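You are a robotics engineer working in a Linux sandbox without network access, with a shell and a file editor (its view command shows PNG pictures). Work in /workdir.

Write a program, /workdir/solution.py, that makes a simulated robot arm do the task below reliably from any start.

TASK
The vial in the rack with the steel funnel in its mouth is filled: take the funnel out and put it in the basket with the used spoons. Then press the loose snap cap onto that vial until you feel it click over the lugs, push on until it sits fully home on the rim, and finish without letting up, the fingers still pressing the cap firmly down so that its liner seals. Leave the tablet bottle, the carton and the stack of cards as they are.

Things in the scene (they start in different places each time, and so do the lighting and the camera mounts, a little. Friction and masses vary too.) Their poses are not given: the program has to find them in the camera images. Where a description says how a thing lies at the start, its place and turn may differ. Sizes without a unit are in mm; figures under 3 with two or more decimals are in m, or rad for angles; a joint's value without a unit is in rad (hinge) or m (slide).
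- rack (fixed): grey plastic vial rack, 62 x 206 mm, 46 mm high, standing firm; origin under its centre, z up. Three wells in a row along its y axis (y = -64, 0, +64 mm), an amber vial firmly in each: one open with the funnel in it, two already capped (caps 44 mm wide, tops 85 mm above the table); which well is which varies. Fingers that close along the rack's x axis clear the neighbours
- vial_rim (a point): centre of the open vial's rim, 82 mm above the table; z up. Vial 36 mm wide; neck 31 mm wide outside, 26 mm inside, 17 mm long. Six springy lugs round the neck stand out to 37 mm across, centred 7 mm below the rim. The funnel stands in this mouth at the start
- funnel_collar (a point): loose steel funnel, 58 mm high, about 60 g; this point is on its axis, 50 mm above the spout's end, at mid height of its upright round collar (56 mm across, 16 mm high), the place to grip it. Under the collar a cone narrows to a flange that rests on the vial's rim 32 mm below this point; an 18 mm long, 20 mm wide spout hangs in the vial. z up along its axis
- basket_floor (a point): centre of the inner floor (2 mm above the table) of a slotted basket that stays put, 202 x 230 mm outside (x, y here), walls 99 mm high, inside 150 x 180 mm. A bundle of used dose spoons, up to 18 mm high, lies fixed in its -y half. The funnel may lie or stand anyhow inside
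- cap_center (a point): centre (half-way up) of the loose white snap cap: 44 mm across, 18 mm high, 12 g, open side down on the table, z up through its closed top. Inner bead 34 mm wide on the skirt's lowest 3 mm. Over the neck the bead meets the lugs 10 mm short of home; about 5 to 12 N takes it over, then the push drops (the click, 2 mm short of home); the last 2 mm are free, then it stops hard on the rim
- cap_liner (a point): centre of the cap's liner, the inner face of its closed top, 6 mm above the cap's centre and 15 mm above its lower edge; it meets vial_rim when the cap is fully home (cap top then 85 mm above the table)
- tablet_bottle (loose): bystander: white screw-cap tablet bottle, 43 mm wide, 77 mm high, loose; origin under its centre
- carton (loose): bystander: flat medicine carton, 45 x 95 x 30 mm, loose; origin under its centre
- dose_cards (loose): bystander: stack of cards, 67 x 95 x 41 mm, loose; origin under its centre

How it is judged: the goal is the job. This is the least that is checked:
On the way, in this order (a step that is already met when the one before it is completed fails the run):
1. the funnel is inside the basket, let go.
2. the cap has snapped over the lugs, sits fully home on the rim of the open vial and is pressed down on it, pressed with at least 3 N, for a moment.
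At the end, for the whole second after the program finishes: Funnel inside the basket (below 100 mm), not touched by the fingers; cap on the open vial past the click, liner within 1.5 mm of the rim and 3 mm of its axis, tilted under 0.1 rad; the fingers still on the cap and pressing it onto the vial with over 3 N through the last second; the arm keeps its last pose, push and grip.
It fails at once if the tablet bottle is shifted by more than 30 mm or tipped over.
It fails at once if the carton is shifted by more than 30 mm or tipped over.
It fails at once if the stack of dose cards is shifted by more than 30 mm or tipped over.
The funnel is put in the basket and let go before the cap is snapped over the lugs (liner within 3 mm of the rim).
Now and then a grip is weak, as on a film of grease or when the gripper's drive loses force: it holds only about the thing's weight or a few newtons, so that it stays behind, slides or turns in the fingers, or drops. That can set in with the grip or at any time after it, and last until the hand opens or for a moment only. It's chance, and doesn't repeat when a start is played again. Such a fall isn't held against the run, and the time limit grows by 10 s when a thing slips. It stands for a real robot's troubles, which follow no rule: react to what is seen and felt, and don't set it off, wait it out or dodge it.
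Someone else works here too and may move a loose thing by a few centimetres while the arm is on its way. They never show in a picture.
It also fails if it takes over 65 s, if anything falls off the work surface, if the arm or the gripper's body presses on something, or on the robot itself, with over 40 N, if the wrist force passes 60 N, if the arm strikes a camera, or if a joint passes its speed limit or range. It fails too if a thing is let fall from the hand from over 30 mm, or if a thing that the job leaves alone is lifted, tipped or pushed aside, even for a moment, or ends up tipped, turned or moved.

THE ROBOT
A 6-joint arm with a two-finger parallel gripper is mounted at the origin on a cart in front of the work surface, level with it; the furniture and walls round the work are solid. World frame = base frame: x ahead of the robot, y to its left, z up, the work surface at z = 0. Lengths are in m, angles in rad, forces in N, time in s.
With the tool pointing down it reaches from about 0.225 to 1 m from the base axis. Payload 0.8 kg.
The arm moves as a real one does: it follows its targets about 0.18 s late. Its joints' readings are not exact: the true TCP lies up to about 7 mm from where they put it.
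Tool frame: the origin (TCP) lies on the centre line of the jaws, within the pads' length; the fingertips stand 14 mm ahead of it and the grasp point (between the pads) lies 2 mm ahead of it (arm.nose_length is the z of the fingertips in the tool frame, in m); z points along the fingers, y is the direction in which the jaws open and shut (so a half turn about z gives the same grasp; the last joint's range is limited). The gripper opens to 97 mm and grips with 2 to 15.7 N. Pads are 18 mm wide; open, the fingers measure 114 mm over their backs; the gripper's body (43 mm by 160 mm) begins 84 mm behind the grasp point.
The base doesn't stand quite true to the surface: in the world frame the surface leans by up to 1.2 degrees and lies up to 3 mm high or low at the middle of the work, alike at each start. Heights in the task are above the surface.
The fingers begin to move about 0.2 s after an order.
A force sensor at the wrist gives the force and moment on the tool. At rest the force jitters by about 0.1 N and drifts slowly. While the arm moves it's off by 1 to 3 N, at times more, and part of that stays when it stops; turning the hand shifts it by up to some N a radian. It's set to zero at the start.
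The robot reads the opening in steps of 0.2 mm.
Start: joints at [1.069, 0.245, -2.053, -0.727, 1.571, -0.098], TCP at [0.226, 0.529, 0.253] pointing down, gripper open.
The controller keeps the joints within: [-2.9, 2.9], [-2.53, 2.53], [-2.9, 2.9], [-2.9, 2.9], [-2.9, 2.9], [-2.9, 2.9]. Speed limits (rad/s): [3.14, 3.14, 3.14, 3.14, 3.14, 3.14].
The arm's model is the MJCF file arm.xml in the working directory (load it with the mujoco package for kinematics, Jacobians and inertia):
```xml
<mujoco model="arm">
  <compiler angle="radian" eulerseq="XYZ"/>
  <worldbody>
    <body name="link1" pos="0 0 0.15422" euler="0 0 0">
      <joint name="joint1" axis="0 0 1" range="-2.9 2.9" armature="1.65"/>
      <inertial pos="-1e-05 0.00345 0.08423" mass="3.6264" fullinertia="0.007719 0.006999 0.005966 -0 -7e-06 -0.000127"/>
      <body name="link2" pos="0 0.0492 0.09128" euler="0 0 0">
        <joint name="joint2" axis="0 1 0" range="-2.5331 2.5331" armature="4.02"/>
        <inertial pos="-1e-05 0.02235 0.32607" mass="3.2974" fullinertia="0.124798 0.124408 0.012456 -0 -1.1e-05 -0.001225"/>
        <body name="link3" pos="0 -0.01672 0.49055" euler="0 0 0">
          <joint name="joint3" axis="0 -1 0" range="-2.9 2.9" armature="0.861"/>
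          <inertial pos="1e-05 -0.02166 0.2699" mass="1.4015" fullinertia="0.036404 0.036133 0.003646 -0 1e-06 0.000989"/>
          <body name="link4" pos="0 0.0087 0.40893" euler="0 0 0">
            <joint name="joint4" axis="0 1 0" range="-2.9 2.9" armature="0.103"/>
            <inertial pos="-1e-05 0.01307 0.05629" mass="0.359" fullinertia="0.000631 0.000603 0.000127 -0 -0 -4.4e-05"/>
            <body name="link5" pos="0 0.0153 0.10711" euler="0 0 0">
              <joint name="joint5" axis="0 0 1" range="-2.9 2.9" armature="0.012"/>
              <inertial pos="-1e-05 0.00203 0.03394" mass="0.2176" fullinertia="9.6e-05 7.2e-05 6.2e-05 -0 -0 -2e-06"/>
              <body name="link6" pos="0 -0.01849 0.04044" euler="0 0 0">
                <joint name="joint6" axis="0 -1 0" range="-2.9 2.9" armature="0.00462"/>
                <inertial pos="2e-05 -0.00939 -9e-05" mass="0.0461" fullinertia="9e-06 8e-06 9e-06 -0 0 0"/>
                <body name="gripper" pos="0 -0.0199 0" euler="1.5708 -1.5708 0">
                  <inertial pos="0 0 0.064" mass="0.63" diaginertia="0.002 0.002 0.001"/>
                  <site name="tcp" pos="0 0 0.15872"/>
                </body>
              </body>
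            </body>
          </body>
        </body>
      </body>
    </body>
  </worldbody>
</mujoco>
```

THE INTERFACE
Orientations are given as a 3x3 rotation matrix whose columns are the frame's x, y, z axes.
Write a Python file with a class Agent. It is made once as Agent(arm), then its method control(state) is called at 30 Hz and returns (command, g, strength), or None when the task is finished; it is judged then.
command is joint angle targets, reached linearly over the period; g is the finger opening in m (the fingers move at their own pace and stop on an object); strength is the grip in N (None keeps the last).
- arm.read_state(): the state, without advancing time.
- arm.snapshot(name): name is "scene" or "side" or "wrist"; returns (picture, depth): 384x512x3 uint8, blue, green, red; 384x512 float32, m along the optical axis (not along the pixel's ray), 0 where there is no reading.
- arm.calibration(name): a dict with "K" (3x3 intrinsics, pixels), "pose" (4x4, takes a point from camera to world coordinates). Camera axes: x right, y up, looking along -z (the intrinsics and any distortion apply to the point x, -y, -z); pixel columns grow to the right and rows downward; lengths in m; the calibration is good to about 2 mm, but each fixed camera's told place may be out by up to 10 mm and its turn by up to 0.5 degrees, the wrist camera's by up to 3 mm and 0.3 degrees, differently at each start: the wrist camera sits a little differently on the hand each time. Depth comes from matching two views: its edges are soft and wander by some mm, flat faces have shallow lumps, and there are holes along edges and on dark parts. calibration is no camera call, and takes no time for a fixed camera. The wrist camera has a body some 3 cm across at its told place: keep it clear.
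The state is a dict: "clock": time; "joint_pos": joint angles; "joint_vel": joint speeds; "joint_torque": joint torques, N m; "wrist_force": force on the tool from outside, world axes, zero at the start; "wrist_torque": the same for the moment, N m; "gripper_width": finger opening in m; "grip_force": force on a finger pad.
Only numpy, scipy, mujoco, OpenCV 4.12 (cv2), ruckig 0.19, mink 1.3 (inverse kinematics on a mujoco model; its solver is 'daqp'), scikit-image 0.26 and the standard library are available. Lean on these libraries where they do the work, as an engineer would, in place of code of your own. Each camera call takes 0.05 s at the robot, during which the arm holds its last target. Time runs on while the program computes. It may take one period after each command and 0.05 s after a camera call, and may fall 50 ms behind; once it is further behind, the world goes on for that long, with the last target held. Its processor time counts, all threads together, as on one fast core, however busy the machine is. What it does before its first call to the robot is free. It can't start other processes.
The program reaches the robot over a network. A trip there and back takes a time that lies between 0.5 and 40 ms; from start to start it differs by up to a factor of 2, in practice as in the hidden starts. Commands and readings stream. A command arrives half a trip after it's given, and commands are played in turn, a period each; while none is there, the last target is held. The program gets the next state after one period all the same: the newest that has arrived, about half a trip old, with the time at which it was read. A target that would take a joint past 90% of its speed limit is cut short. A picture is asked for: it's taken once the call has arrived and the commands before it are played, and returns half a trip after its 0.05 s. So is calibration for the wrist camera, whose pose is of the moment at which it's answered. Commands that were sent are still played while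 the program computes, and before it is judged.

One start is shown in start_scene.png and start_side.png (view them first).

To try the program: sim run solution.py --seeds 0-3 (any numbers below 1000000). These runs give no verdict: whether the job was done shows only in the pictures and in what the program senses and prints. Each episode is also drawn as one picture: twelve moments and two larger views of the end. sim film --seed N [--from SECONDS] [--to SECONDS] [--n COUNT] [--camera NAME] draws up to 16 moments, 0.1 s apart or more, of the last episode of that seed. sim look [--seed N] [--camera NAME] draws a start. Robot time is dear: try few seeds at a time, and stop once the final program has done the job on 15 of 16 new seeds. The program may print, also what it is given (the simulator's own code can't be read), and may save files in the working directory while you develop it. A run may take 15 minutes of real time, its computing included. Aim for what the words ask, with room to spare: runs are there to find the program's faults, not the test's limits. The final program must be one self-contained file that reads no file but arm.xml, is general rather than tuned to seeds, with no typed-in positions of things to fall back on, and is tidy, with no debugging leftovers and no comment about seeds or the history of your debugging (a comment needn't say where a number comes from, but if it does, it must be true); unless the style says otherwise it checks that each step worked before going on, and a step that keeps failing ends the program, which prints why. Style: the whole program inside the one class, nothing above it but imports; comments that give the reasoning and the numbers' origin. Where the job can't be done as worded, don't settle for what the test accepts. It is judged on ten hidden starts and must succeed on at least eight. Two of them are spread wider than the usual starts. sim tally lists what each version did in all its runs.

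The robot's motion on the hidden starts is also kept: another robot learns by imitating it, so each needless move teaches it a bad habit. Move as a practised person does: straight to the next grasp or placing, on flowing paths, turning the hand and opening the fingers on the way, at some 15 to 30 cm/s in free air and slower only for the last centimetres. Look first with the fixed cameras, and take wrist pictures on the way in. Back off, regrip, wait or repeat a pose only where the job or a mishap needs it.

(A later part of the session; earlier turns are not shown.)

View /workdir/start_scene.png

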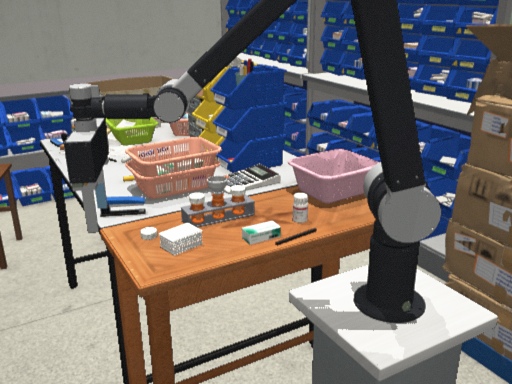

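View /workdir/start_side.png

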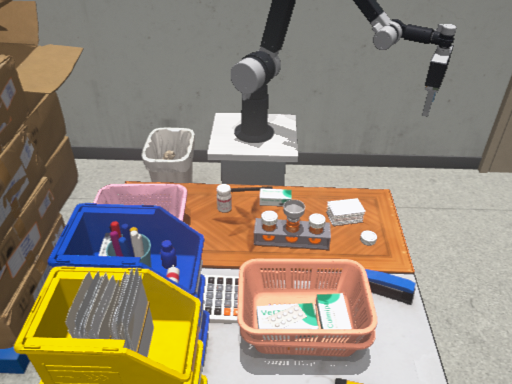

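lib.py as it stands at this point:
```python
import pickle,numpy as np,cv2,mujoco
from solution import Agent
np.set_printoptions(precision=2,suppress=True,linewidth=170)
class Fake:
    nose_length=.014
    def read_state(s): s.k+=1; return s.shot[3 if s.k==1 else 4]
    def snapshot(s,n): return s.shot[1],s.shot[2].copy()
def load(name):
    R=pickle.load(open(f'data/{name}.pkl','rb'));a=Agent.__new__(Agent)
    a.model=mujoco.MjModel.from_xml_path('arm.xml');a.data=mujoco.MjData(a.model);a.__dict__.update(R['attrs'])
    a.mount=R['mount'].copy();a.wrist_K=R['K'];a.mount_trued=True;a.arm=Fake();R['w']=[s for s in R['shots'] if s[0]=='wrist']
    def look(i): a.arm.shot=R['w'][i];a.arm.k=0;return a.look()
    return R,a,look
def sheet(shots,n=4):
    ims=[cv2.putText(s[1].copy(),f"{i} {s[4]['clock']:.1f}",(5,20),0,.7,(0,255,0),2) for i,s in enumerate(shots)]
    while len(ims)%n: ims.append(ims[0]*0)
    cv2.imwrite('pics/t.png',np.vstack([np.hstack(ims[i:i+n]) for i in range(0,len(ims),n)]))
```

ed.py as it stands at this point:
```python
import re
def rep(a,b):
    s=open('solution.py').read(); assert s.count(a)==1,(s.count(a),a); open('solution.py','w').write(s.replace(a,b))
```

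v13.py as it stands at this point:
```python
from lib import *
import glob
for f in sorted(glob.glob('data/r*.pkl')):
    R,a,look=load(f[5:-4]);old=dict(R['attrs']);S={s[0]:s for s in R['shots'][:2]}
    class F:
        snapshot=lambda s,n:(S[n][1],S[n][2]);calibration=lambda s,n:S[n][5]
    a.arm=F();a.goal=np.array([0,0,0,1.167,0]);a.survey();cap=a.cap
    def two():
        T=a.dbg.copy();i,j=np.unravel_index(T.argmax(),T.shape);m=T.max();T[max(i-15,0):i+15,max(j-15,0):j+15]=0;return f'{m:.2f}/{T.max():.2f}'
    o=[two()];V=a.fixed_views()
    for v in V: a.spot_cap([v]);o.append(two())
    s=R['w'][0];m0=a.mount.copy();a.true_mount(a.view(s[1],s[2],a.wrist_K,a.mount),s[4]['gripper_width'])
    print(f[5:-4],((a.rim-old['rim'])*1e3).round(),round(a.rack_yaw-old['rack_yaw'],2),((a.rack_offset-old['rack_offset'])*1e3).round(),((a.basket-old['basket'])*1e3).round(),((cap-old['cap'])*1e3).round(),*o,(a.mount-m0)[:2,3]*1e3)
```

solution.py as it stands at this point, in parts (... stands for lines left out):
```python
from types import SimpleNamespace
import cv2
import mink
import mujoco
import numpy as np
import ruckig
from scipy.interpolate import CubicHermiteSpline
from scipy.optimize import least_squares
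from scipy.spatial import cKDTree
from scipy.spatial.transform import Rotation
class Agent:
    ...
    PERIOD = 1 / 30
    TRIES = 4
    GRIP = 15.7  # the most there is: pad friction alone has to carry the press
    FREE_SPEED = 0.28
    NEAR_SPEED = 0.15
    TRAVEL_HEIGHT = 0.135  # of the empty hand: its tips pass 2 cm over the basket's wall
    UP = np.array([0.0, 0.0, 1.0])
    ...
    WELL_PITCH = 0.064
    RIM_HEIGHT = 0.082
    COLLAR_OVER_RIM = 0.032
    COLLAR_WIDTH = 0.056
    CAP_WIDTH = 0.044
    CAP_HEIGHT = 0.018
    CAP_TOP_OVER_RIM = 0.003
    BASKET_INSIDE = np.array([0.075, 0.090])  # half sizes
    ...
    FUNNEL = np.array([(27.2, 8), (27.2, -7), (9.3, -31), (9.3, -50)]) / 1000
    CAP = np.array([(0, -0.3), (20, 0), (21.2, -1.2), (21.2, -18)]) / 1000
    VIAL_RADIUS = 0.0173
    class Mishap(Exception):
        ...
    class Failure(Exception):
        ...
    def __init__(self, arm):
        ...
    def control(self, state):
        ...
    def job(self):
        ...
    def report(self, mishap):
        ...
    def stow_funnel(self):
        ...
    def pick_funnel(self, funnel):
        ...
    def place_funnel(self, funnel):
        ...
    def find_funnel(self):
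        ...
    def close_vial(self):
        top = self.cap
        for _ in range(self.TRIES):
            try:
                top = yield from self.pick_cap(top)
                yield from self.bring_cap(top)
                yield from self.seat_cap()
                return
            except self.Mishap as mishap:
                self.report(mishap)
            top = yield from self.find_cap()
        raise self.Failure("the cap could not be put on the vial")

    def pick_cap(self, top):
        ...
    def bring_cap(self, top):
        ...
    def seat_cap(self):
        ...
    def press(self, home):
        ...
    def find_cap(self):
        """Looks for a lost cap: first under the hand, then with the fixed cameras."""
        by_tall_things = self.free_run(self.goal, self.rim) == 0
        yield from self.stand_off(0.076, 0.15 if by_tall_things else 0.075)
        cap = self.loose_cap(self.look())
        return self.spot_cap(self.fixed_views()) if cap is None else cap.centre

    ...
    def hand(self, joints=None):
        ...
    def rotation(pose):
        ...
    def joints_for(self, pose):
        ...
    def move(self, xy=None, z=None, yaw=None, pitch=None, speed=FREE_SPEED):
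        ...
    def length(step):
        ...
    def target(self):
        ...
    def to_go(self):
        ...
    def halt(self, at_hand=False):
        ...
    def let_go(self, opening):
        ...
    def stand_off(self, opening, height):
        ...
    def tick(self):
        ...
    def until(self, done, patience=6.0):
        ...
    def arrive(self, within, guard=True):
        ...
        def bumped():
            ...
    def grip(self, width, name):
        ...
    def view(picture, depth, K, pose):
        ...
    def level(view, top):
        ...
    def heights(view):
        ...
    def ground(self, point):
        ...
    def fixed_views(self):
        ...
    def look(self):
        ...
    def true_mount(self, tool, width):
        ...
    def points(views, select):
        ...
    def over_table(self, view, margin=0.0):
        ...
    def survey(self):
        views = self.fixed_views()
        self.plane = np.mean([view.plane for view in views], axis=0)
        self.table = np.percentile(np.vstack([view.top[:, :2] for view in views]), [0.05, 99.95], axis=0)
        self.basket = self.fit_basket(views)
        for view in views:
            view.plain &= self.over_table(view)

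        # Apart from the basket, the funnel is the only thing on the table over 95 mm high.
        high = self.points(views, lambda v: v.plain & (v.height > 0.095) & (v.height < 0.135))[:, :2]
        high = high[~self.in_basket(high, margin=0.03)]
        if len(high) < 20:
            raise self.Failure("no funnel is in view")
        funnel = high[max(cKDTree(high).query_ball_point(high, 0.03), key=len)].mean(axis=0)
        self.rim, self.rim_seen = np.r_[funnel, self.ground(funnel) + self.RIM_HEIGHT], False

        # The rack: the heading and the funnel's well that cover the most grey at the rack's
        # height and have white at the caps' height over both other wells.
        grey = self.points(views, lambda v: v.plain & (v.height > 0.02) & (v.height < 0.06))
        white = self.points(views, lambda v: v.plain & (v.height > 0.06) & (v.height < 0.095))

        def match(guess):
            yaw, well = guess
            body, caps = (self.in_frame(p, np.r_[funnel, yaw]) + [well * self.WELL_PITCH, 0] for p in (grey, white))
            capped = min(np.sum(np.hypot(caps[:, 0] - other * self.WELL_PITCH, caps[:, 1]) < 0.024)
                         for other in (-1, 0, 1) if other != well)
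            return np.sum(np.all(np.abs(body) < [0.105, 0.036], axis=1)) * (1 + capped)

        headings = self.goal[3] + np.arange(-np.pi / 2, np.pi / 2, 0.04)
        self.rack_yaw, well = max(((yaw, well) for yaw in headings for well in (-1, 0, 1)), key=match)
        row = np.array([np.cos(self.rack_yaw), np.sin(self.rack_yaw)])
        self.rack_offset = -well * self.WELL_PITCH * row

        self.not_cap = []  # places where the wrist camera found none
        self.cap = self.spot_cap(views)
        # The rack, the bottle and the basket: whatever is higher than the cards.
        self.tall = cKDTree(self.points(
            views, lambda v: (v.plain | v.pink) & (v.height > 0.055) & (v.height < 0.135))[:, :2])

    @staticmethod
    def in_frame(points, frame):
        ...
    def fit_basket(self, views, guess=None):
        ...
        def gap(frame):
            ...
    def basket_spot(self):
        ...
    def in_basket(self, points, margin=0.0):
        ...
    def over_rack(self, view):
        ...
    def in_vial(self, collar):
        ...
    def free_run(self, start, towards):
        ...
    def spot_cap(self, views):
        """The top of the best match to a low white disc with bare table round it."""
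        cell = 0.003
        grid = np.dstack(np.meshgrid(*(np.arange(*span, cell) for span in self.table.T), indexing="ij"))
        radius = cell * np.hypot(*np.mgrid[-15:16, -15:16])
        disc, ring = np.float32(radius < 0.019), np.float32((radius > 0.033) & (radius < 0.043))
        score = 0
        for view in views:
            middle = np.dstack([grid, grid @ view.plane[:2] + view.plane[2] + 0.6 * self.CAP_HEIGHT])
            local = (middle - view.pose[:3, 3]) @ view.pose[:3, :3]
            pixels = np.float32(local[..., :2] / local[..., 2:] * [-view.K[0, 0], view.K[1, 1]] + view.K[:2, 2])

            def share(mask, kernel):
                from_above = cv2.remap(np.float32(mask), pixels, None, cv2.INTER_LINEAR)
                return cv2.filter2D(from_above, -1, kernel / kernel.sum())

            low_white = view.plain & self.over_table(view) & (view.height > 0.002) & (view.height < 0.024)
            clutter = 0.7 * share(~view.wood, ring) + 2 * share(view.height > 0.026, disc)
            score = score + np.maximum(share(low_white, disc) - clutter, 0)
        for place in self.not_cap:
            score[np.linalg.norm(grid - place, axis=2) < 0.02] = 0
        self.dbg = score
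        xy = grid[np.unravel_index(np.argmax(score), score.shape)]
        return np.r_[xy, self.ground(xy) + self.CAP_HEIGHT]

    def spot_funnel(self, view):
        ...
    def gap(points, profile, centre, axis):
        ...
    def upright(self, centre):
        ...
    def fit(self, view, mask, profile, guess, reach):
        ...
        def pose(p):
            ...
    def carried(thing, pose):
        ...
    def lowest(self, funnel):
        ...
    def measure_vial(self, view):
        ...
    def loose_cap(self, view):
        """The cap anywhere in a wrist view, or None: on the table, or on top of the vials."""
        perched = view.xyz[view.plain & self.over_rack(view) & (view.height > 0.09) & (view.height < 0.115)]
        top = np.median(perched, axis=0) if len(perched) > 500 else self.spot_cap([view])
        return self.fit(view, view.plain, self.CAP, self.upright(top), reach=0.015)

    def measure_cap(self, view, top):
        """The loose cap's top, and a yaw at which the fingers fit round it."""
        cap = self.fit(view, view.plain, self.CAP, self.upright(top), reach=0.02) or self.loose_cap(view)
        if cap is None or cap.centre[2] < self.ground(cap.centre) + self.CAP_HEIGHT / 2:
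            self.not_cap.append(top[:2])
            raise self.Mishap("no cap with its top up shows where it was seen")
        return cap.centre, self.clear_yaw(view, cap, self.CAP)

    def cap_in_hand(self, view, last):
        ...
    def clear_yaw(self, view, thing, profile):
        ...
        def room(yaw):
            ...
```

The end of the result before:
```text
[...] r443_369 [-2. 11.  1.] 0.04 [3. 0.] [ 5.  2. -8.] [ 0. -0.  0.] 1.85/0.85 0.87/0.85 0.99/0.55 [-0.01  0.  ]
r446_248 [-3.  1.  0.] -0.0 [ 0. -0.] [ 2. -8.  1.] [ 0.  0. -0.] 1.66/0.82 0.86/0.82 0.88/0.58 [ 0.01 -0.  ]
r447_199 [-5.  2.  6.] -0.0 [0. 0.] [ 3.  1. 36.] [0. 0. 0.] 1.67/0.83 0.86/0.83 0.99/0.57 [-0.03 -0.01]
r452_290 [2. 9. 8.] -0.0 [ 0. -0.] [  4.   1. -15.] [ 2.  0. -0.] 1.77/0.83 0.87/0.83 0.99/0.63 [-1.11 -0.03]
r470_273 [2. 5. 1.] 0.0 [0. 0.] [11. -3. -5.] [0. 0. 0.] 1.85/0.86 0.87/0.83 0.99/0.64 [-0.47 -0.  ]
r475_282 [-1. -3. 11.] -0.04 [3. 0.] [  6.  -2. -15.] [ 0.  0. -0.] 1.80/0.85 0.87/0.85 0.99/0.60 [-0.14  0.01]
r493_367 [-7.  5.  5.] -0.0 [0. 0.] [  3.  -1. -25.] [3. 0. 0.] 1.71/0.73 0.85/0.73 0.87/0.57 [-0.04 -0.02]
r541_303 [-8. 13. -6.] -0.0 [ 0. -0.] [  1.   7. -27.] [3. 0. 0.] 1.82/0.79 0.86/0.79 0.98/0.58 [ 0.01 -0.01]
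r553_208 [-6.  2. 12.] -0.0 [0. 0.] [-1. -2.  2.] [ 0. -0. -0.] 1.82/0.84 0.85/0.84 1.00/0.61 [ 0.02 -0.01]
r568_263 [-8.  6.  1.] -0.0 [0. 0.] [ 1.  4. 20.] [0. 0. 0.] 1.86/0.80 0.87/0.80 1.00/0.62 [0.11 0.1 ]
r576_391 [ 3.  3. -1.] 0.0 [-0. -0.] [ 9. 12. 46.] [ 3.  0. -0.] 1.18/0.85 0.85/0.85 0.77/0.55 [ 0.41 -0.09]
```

```bash
cd /workdir; cat > v14.py <<'E'
from lib import *
o=[]
for n in ['r576_391','r407_178','r440_216']:
    R,a,look=load(n);S={s[0]:s for s in R['shots'][:2]}
    class F:
        snapshot=lambda s,n:(S[n][1],S[n][2]);calibration=lambda s,n:S[n][5]
    a.arm=F();a.not_cap=[];r=[]
    for v,k in zip(a.fixed_views(),S):
        a.spot_cap([v]);r+=[cv2.resize(S[k][1][140:300,80:420],(600,280)),cv2.resize(cv2.applyColorMap(np.uint8(a.dbg[::-1,::-1]*255),cv2.COLORMAP_TURBO),(450,280))]
    o.append(np.hstack(r))
cv2.imwrite('pics/t.png',np.vstack(o))
E
python v14.py
```

View /workdir/pics/t.png

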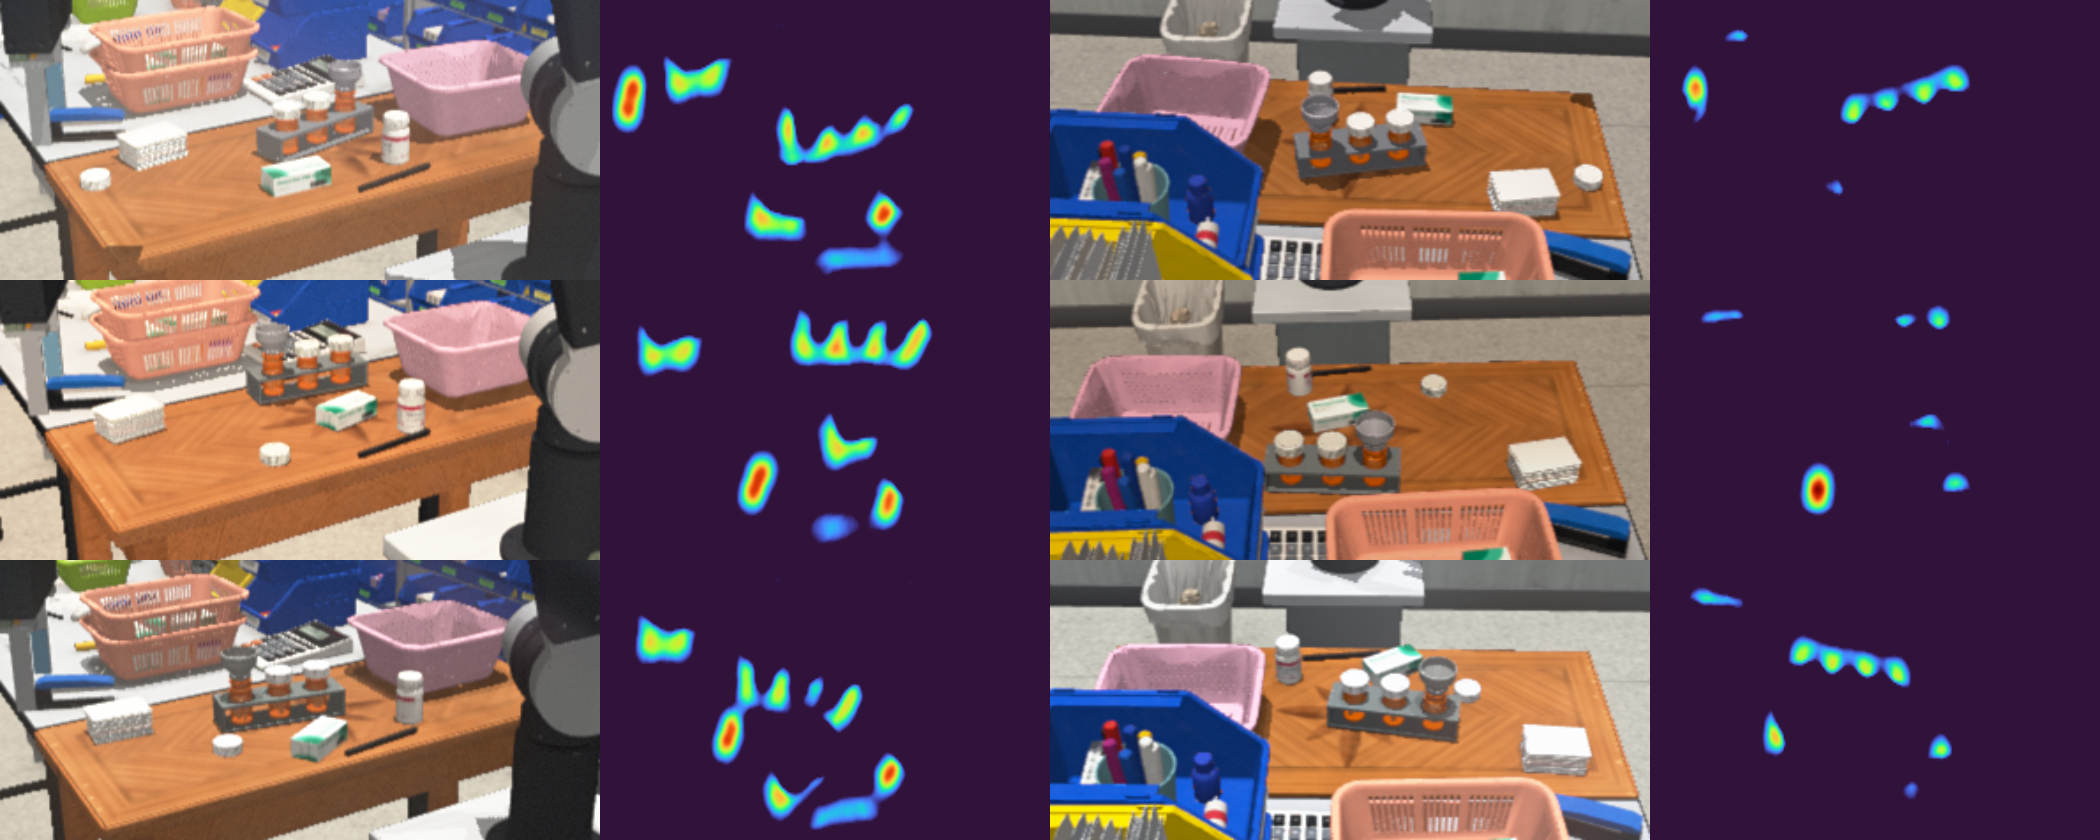

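```bash
cd /workdir; cat > e4.py <<'E'
from ed import rep
rep('''            clutter = 0.7 * share(~view.wood, ring) + 2 * share(view.height > 0.026, disc)
            score = score + np.maximum(share(low_white, disc) - clutter, 0)
''','''            # The foot of a higher thing looks the same, but has surface over it; 6 cm2 rule it out.
            high = (view.height > 0.026) & (view.height < 0.09) & self.over_table(view)
            cover = np.zeros(grid.shape[:2], np.float32)
            np.add.at(cover, tuple(np.int32((view.xyz[high, :2] - self.table[0]) / cell).T),
                      (view.depth[high] / view.K[0, 0]) ** 2)
            clutter = 0.7 * share(~view.wood, ring) + cv2.filter2D(cover, -1, np.float32(radius < 0.027)) / 0.0006
            score = score + np.maximum(share(low_white, disc) - clutter, 0)
''')
E
python e4.py; python v13.py | sed 's/.*\] \([0-9]\.[0-9][0-9]\/.*\)/\1/'
```

```text
1.61/0.34 0.89/0.34 0.80/0.00 [-0.   -0.06]
1.66/0.43 0.86/0.39 0.85/0.20 [ 0.01 -0.01]
1.74/0.25 0.89/0.25 0.88/0.01 [-0. -0.]
1.76/0.28 0.87/0.28 0.93/0.08 [1.04 1.02]
1.42/0.41 0.87/0.41 0.99/0.00 [-0.05  0.01]
1.61/0.30 0.88/0.30 0.98/0.08 [-0.97  0.05]
1.51/0.29 0.85/0.29 0.69/0.15 [-0.14 -0.  ]
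1.75/0.20 0.88/0.20 0.99/0.08 [-0.    0.01]
1.85/0.32 0.87/0.32 0.99/0.00 [-0.01  0.  ]
1.66/0.31 0.86/0.31 0.89/0.00 [ 0.01 -0.  ]
1.67/0.32 0.86/0.32 0.99/0.13 [-0.03 -0.01]
1.77/0.38 0.87/0.38 0.99/0.18 [-1.11 -0.03]
1.85/0.50 0.87/0.50 0.99/0.02 [-0.47 -0.  ]
1.80/0.27 0.87/0.27 0.99/0.17 [-0.14  0.01]
1.71/0.31 0.85/0.31 0.87/0.24 [-0.04 -0.02]
1.82/0.64 0.86/0.34 0.98/0.00 [ 0.01 -0.01]
1.82/0.40 0.85/0.40 1.00/0.03 [ 0.02 -0.01]
1.86/0.28 0.87/0.28 1.00/0.01 [0.11 0.1 ]
1.09/0.34 0.85/0.44 0.65/0.00 [ 0.41 -0.09]
```

```bash
cd /workdir; cat > e5.py <<'E'
from ed import rep
rep('''        for place in self.not_cap:
            score[np.linalg.norm(grid - place, axis=2) < 0.02] = 0
        self.dbg = score
''','''        if score.max() < 0.4:  # a cap in plain sight scores 0.85 or more in each view
            return None
''')
rep('''        self.not_cap = []  # places where the wrist camera found none
''','')
rep('''            self.not_cap.append(top[:2])
''','')
rep('''            cover = np.zeros(grid.shape[:2], np.float32)
            np.add.at(cover, tuple(np.int32((view.xyz[high, :2] - self.table[0]) / cell).T),
                      (view.depth[high] / view.K[0, 0]) ** 2)
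''','''            cover = np.histogram2d(*view.xyz[high, :2].T, bins=grid.shape[:2], range=self.table.T,
                                   weights=(view.depth[high] / view.K[0, 0]) ** 2)[0]
''')
rep("(view.height < 0.09) & self.over_table(view)\n","(view.height < 0.09)\n")
rep('''"""The top of the best match to a low white disc with bare table round it."""''','''"""The top of the best match to a low white disc with bare table round it, or None."""''')
rep('''        return self.fit(view, view.plain, self.CAP, self.upright(top), reach=0.015)''','''        return None if top is None else self.fit(view, view.plain, self.CAP, self.upright(top), reach=0.015)''')
rep('''        top = self.cap
        for _ in range(self.TRIES):
            try:
''','''        top = self.cap
        for _ in range(self.TRIES):
            if top is None:
                top = yield from self.find_cap()
            try:
''')
rep('''            top = yield from self.find_cap()
        raise''','''                top = None
        raise''')
rep('''        return self.spot_cap(self.fixed_views()) if cap is None else cap.centre
''','''        top = self.spot_cap(self.fixed_views()) if cap is None else cap.centre
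        if top is None:
            raise self.Failure("the cap is nowhere to be seen")
        return top
''')
E
python e5.py
python - <<'E'
s=open('wrap.txt').read()
s=s.replace("    def inject(s,r): return r\n","""    done=False; n=0; weak=False
    def inject(s,r):
        if not MODE: return r
        q,g,f=r; p=s.hand()[:3,3]; w=s.held_width
        if s.done and s.weak:
            if g>0: s.weak=False
            else: return q,g,2.0
        if s.n>0: s.n-=1; return q,s.w+.006,f
        if w and not s.done:
            d=np.linalg.norm(p[:2]-s.rim[:2])
            if MODE=='F' and w>.05 and d>ARG or MODE=='C' and w<.05 and d<ARG: s.done=True; s.n=4; s.w=w; print('inject',s.state['clock'],p*1e3)
            if MODE=='W' and w<.05 and d<.01 and p[2]<s.rim[2]+ARG: s.done=s.weak=True; print('inject',s.state['clock'])
        return r
""")
open('wrap.txt','w').write(s)
E
cat > mk.sh <<'E'
cat solution.py wrap.txt > dev.py; echo "VERBOSE=${1:-1}; MODE='${2}'; ARG=${3:-0}" >> dev.py
E
sh mk.sh 0; sim run dev.py --seeds 8 | grep -v drawn;  sim run dev.py --seeds 15 | grep -v drawn
sh mk.sh 0 W 0.03; sim run dev.py --seeds 20 | grep -v drawn
sh mk.sh 0 W 0.007; sim run dev.py --seeds 21 | grep -v drawn
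sh mk.sh 1 F 0.003; sim run dev.py --seeds 22-24 | grep -v drawn
```

```text
seed 8: ran (17.57 s, 0.12 s of it while the program computed)
  peaks (forces smoothed over 0.04 s; joint_speed as a share of its limit): {'wrist_N': 15.14, 'joint_speed': 0.26}; upsets: ['cap was moved 16 mm at 9.2 s']
  printed:
    r475_282 mount [-0.   1.8] F [-4.   0.7 11.1] rim [534.4   6.9  81.2] True
1 run
seed 15: ran (17.93 s, 0.11 s of it while the program computed)
  peaks (forces smoothed over 0.04 s; joint_speed as a share of its limit): {'wrist_N': 10.82, 'joint_speed': 0.2}
  printed:
    r427_379 mount [1.3 3.3] F [-3.8  0.8 10.5] rim [555.1 -43.7  82.7] True
1 run
seed 20: ran (21.52 s, 0.12 s of it while the program computed)
  peaks (forces smoothed over 0.04 s; joint_speed as a share of its limit): {'wrist_N': 15.18, 'joint_speed': 0.28}; upsets: ['cap was moved 26 mm at 1.4 s']
  printed:
    inject 14.6167
    17.4 s: the cap slides in the fingers.
    r450_332 mount [-1.2  0.6] F [-6.5  1.  12.8] rim [ 455.8 -107.8   83. ] True
    weak [12.  17.3] 159 2.0
1 run
seed 21: ran (20.0 s, 0.12 s of it while the program computed)
  peaks (forces smoothed over 0.04 s; joint_speed as a share of its limit): {'wrist_N': 13.27, 'joint_speed': 0.21}
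  printed:
    inject 15.6583
    16.6 s: the cap slides in the fingers.
    r494_236 mount [-2.1  0.5] F [-6.8  0.8 11.6] rim [600.   54.2  81.4] True
    weak [15.7 16.5] 25 1.9
1 run
seed 22: ran (8.8 s, 0.62 s of it while the program computed)
  peaks (forces smoothed over 0.04 s; joint_speed as a share of its limit): {'wrist_N': 6.02, 'joint_speed': 0.24}
  printed:
    inject 5.0083 [630.8  48.3 150.9]
    5.5 s: the fingers have lost their hold.
    Stopped: there is no room for the fingers round the thing to be picked up.
    r496_240 mount [0.2 0.3] F [ 0.3 -0.5 -0.7] rim [628.3  50.3  78.7] True
    2.91 funnel [629.  49. 109.] d[11.  -5.2 -4.3] ax[ -2.    1.7 100. ] A22.4 s0.99 hand[595.3  78.5 193.2] 12ms
    4.14 funnel [630.6  51.  110.7] d[1.6 2.  1.7] ax[  0.5   2.3 100. ] A22.6 s1.00 hand[630.6  49.  111.4] 12ms
    vial [628.3  50.3  78.7] d[-2.3 -0.6  0. ]
    6.34 funnel None [628.3  50.3 110.7] hand[572.  -84.6 172.1] 0ms
    6.34 funnel [ 598.8 -133.1    7.9] d[  4.1 -10.8  -9.4] ax[   0.    -1.3 -100. ] A19.2 s0.82 hand[572.  -84.6 172.1] 8ms
    7.49 funnel [ 599.4 -134.1    7.4] d[ 0.6 -1.  -0.5] ax[   0.    -2.8 -100. ] A18.0 s0.80 hand[ 585.2 -111.4  152.3] 8ms
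seed 23: ran (25.39 s, 0.73 s of it while the program computed)
  peaks (forces smoothed over 0.04 s; joint_speed as a share of its limit): {'wrist_N': 11.36, 'joint_speed': 0.6}; upsets: ['cap was moved 27 mm at 1.1 s']
  printed:
    inject 4.7417 [533.2  73.8 161.4]
    5.3 s: the fingers have lost their hold.
    r435_354 mount [-0.1  0.4] F [-3.5  0.6 10.6] rim [531.4  77.   82.4] True
    weak [ 5.  22.3] 109 2.0
    2.61 funnel [531.4  76.9 113.8] d[ 5.4  1.1 -3.2] ax[  0.7   1.4 100. ] A21.9 s0.99 hand[503.8 104.3 198. ] 12ms
    3.84 funnel [532.1  77.9 114.4] d[0.7 1.  0.6] ax[  0.8   2.3 100. ] A22.3 s1.00 hand[531.9  76.9 115.4] 4ms
    vial [531.4  77.   82.4] d[-0.7 -0.9  0. ]
    6.08 funnel None [531.4  77.  114.4] hand[544.  -87.7 176.4] 4ms
    6.08 funnel [634.3   9.2  29.8] d[16.7 -0.1 -5.4] ax[-34.4  12.4 -93.1] A19.9 s0.86 hand[544.  -87.7 176.4] 12ms
    6.08 funnel [633.    9.3  28.1] d[ 7.4  0.1 -5.8] ax[92.  -0.3 39.1] A25.8 s0.92 hand[544.  -87.7 176.4] 8ms
    6.08 funnel [633.    9.3  28.1] d[ 9.7 -5.6 -5.8] ax[92.  -0.2 39.1] A25.8 s0.92 hand[544.  -87.7 176.4] 7ms
    6.08 funnel [634.1   9.   29.6] d[16.4 -8.3 -4.4] ax[-32.8  42.9 -84.2] A19.6 s0.84 hand[544.  -87.7 176.4] 12ms
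    6.08 funnel [634.3   8.8  29.5] d[22.3 -6.1 -4.4] ax[-35.4  47.9 -80.3] A19.6 s0.85 hand[544.  -87.7 176.4] 12ms
    6.08 funnel [633.    9.3  28.1] d[ 9.7  5.7 -5.8] ax[92.  -0.3 39.1] A25.8 s0.92 hand[544.  -87.7 176.4] 8ms
    7.60 funnel [634.2   3.1  28. ] d[ 1.2 -6.3 -0.1] ax[93.  -6.7 36.2] A19.5 s0.91 hand[611.3 -16.8 168.6] 8ms
    10.56 funnel [635.4   3.   29.7] d[ 1.2 -0.1  1.6] ax[92.4 -7.4 37.4] A23.2 s0.99 hand[634.7   3.   29.8] 8ms
    12.99 funnel [ 556.8 -227.3  135.5] d[ 0.1  0.  -0. ] ax[92.  -7.7 38.4] A22.9 s1.00 hand[ 556.  -227.3  135.6] 8ms
    16.96 cap [457.2 372.3  14.8] d[22.  18.  -4.4] ax[  0.8   2.9 100. ] A15.2 s1.00 hand[443.5 295.5 126.3] 8ms
    17.69 cap [458.2 372.3  16.1] d[ 1.  -0.   1.3] ax[  0.4   2.3 100. ] A14.2 s1.00 hand[455.9 370.7  60.1] 4ms
    20.22 cap [518.2 148.5 125.6] d[-0.  -0.  -0.6] ax[ -0.7   0.2 100. ] A13.5 s1.00 hand[518.2 148.5 126.3] 8ms
    24.08 cap [531.9  77.2  85.3] d[-0.2  0.2  5.2] ax[  0.    0.5 100. ] A14.0 s1.00 hand[532.2  77.   80.7] 8ms
seed 24: ran (27.14 s, 1.1 s of it while the program computed)
  peaks (forces smoothed over 0.04 s; joint_speed as a share of its limit): {'wrist_N': 10.7, 'joint_speed': 0.24}; upsets: ['cap was moved 35 mm at 1.4 s']
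  printed:
    inject 4.85 [570.7 128.1 163.6]
    5.4 s: the fingers have lost their hold.
    r489_340 mount [-1.3  2.8] F [-2.9 -0.2 10.3] rim [569.5 131.8  78. ] True
    2.63 funnel [569.9 131.8 109.1] d[-1.9  3.5 -1.8] ax[  0.4   2.3 100. ] A22.3 s0.99 hand[548.3 152.  191.9] 8ms
    3.88 funnel [570.2 132.1 110. ] d[0.3 0.3 0.9] ax[  1.    2.3 100. ] A22.5 s1.00 hand[570.3 131.1 110.6] 8ms
    vial [569.5 131.8  78. ] d[-0.7 -0.4  0. ]
    6.23 funnel None [569.5 131.8 110. ] hand[529.6 -46.4 171.4] 4ms
    8.18 funnel None [569.5 131.8 110. ] hand[568.6 129.3 253.2] 0ms
    8.18 funnel [458.1 -94.7  26.3] d[-9.7  3.9 24.6] ax[17.2 92.2 34.7] A11.7 s0.96 hand[568.6 129.3 253.2] 8ms
    8.18 funnel [458.1 -94.7  26.3] d[-4.   6.2 24.6] ax[17.2 92.2 34.7] A11.7 s0.96 hand[568.6 129.3 253.2] 8ms
    10.01 funnel [456.5 -93.2  25. ] d[-1.6  1.5 -1.3] ax[18.5 91.5 35.8] A19.4 s0.90 hand[475.1 -64.8 202.3] 8ms
    12.15 funnel [457.2 -90.8  27.8] d[0.7 2.4 2.8] ax[17.3 91.3 36.8] A21.7 s0.99 hand[456.7 -93.1  26.6] 8ms
    14.20 funnel [ 485.8 -218.7  129.3] d[-0.   0.1  0. ] ax[18.5 90.8 37.7] A22.9 s1.00 hand[ 485.4 -221.1  128. ] 8ms
    18.16 cap [451.2 324.1  11.9] d[-38.7 -16.4  -0.4] ax[ -0.6   0.7 100. ] A9.2 s0.99 hand[487.9 277.8 124.5] 12ms
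    19.01 cap [452.  324.5  11.9] d[0.8 0.4 0.1] ax[  1.4   1.4 100. ] A14.4 s1.00 hand[454.6 325.7  57.3] 4ms
    21.29 cap [532.3 197.6 124.6] d[0.1 0.8 0.5] ax[  0.2   0.4 100. ] A13.5 s1.00 hand[532.2 196.8 124. ] 8ms
    25.83 cap [570.3 132.4  80.8] d[-0.2  0.7  3.8] ax[  0.4   1.6 100. ] A13.9 s1.00 hand[570.5 130.9  76.6] 12ms
3 run
```

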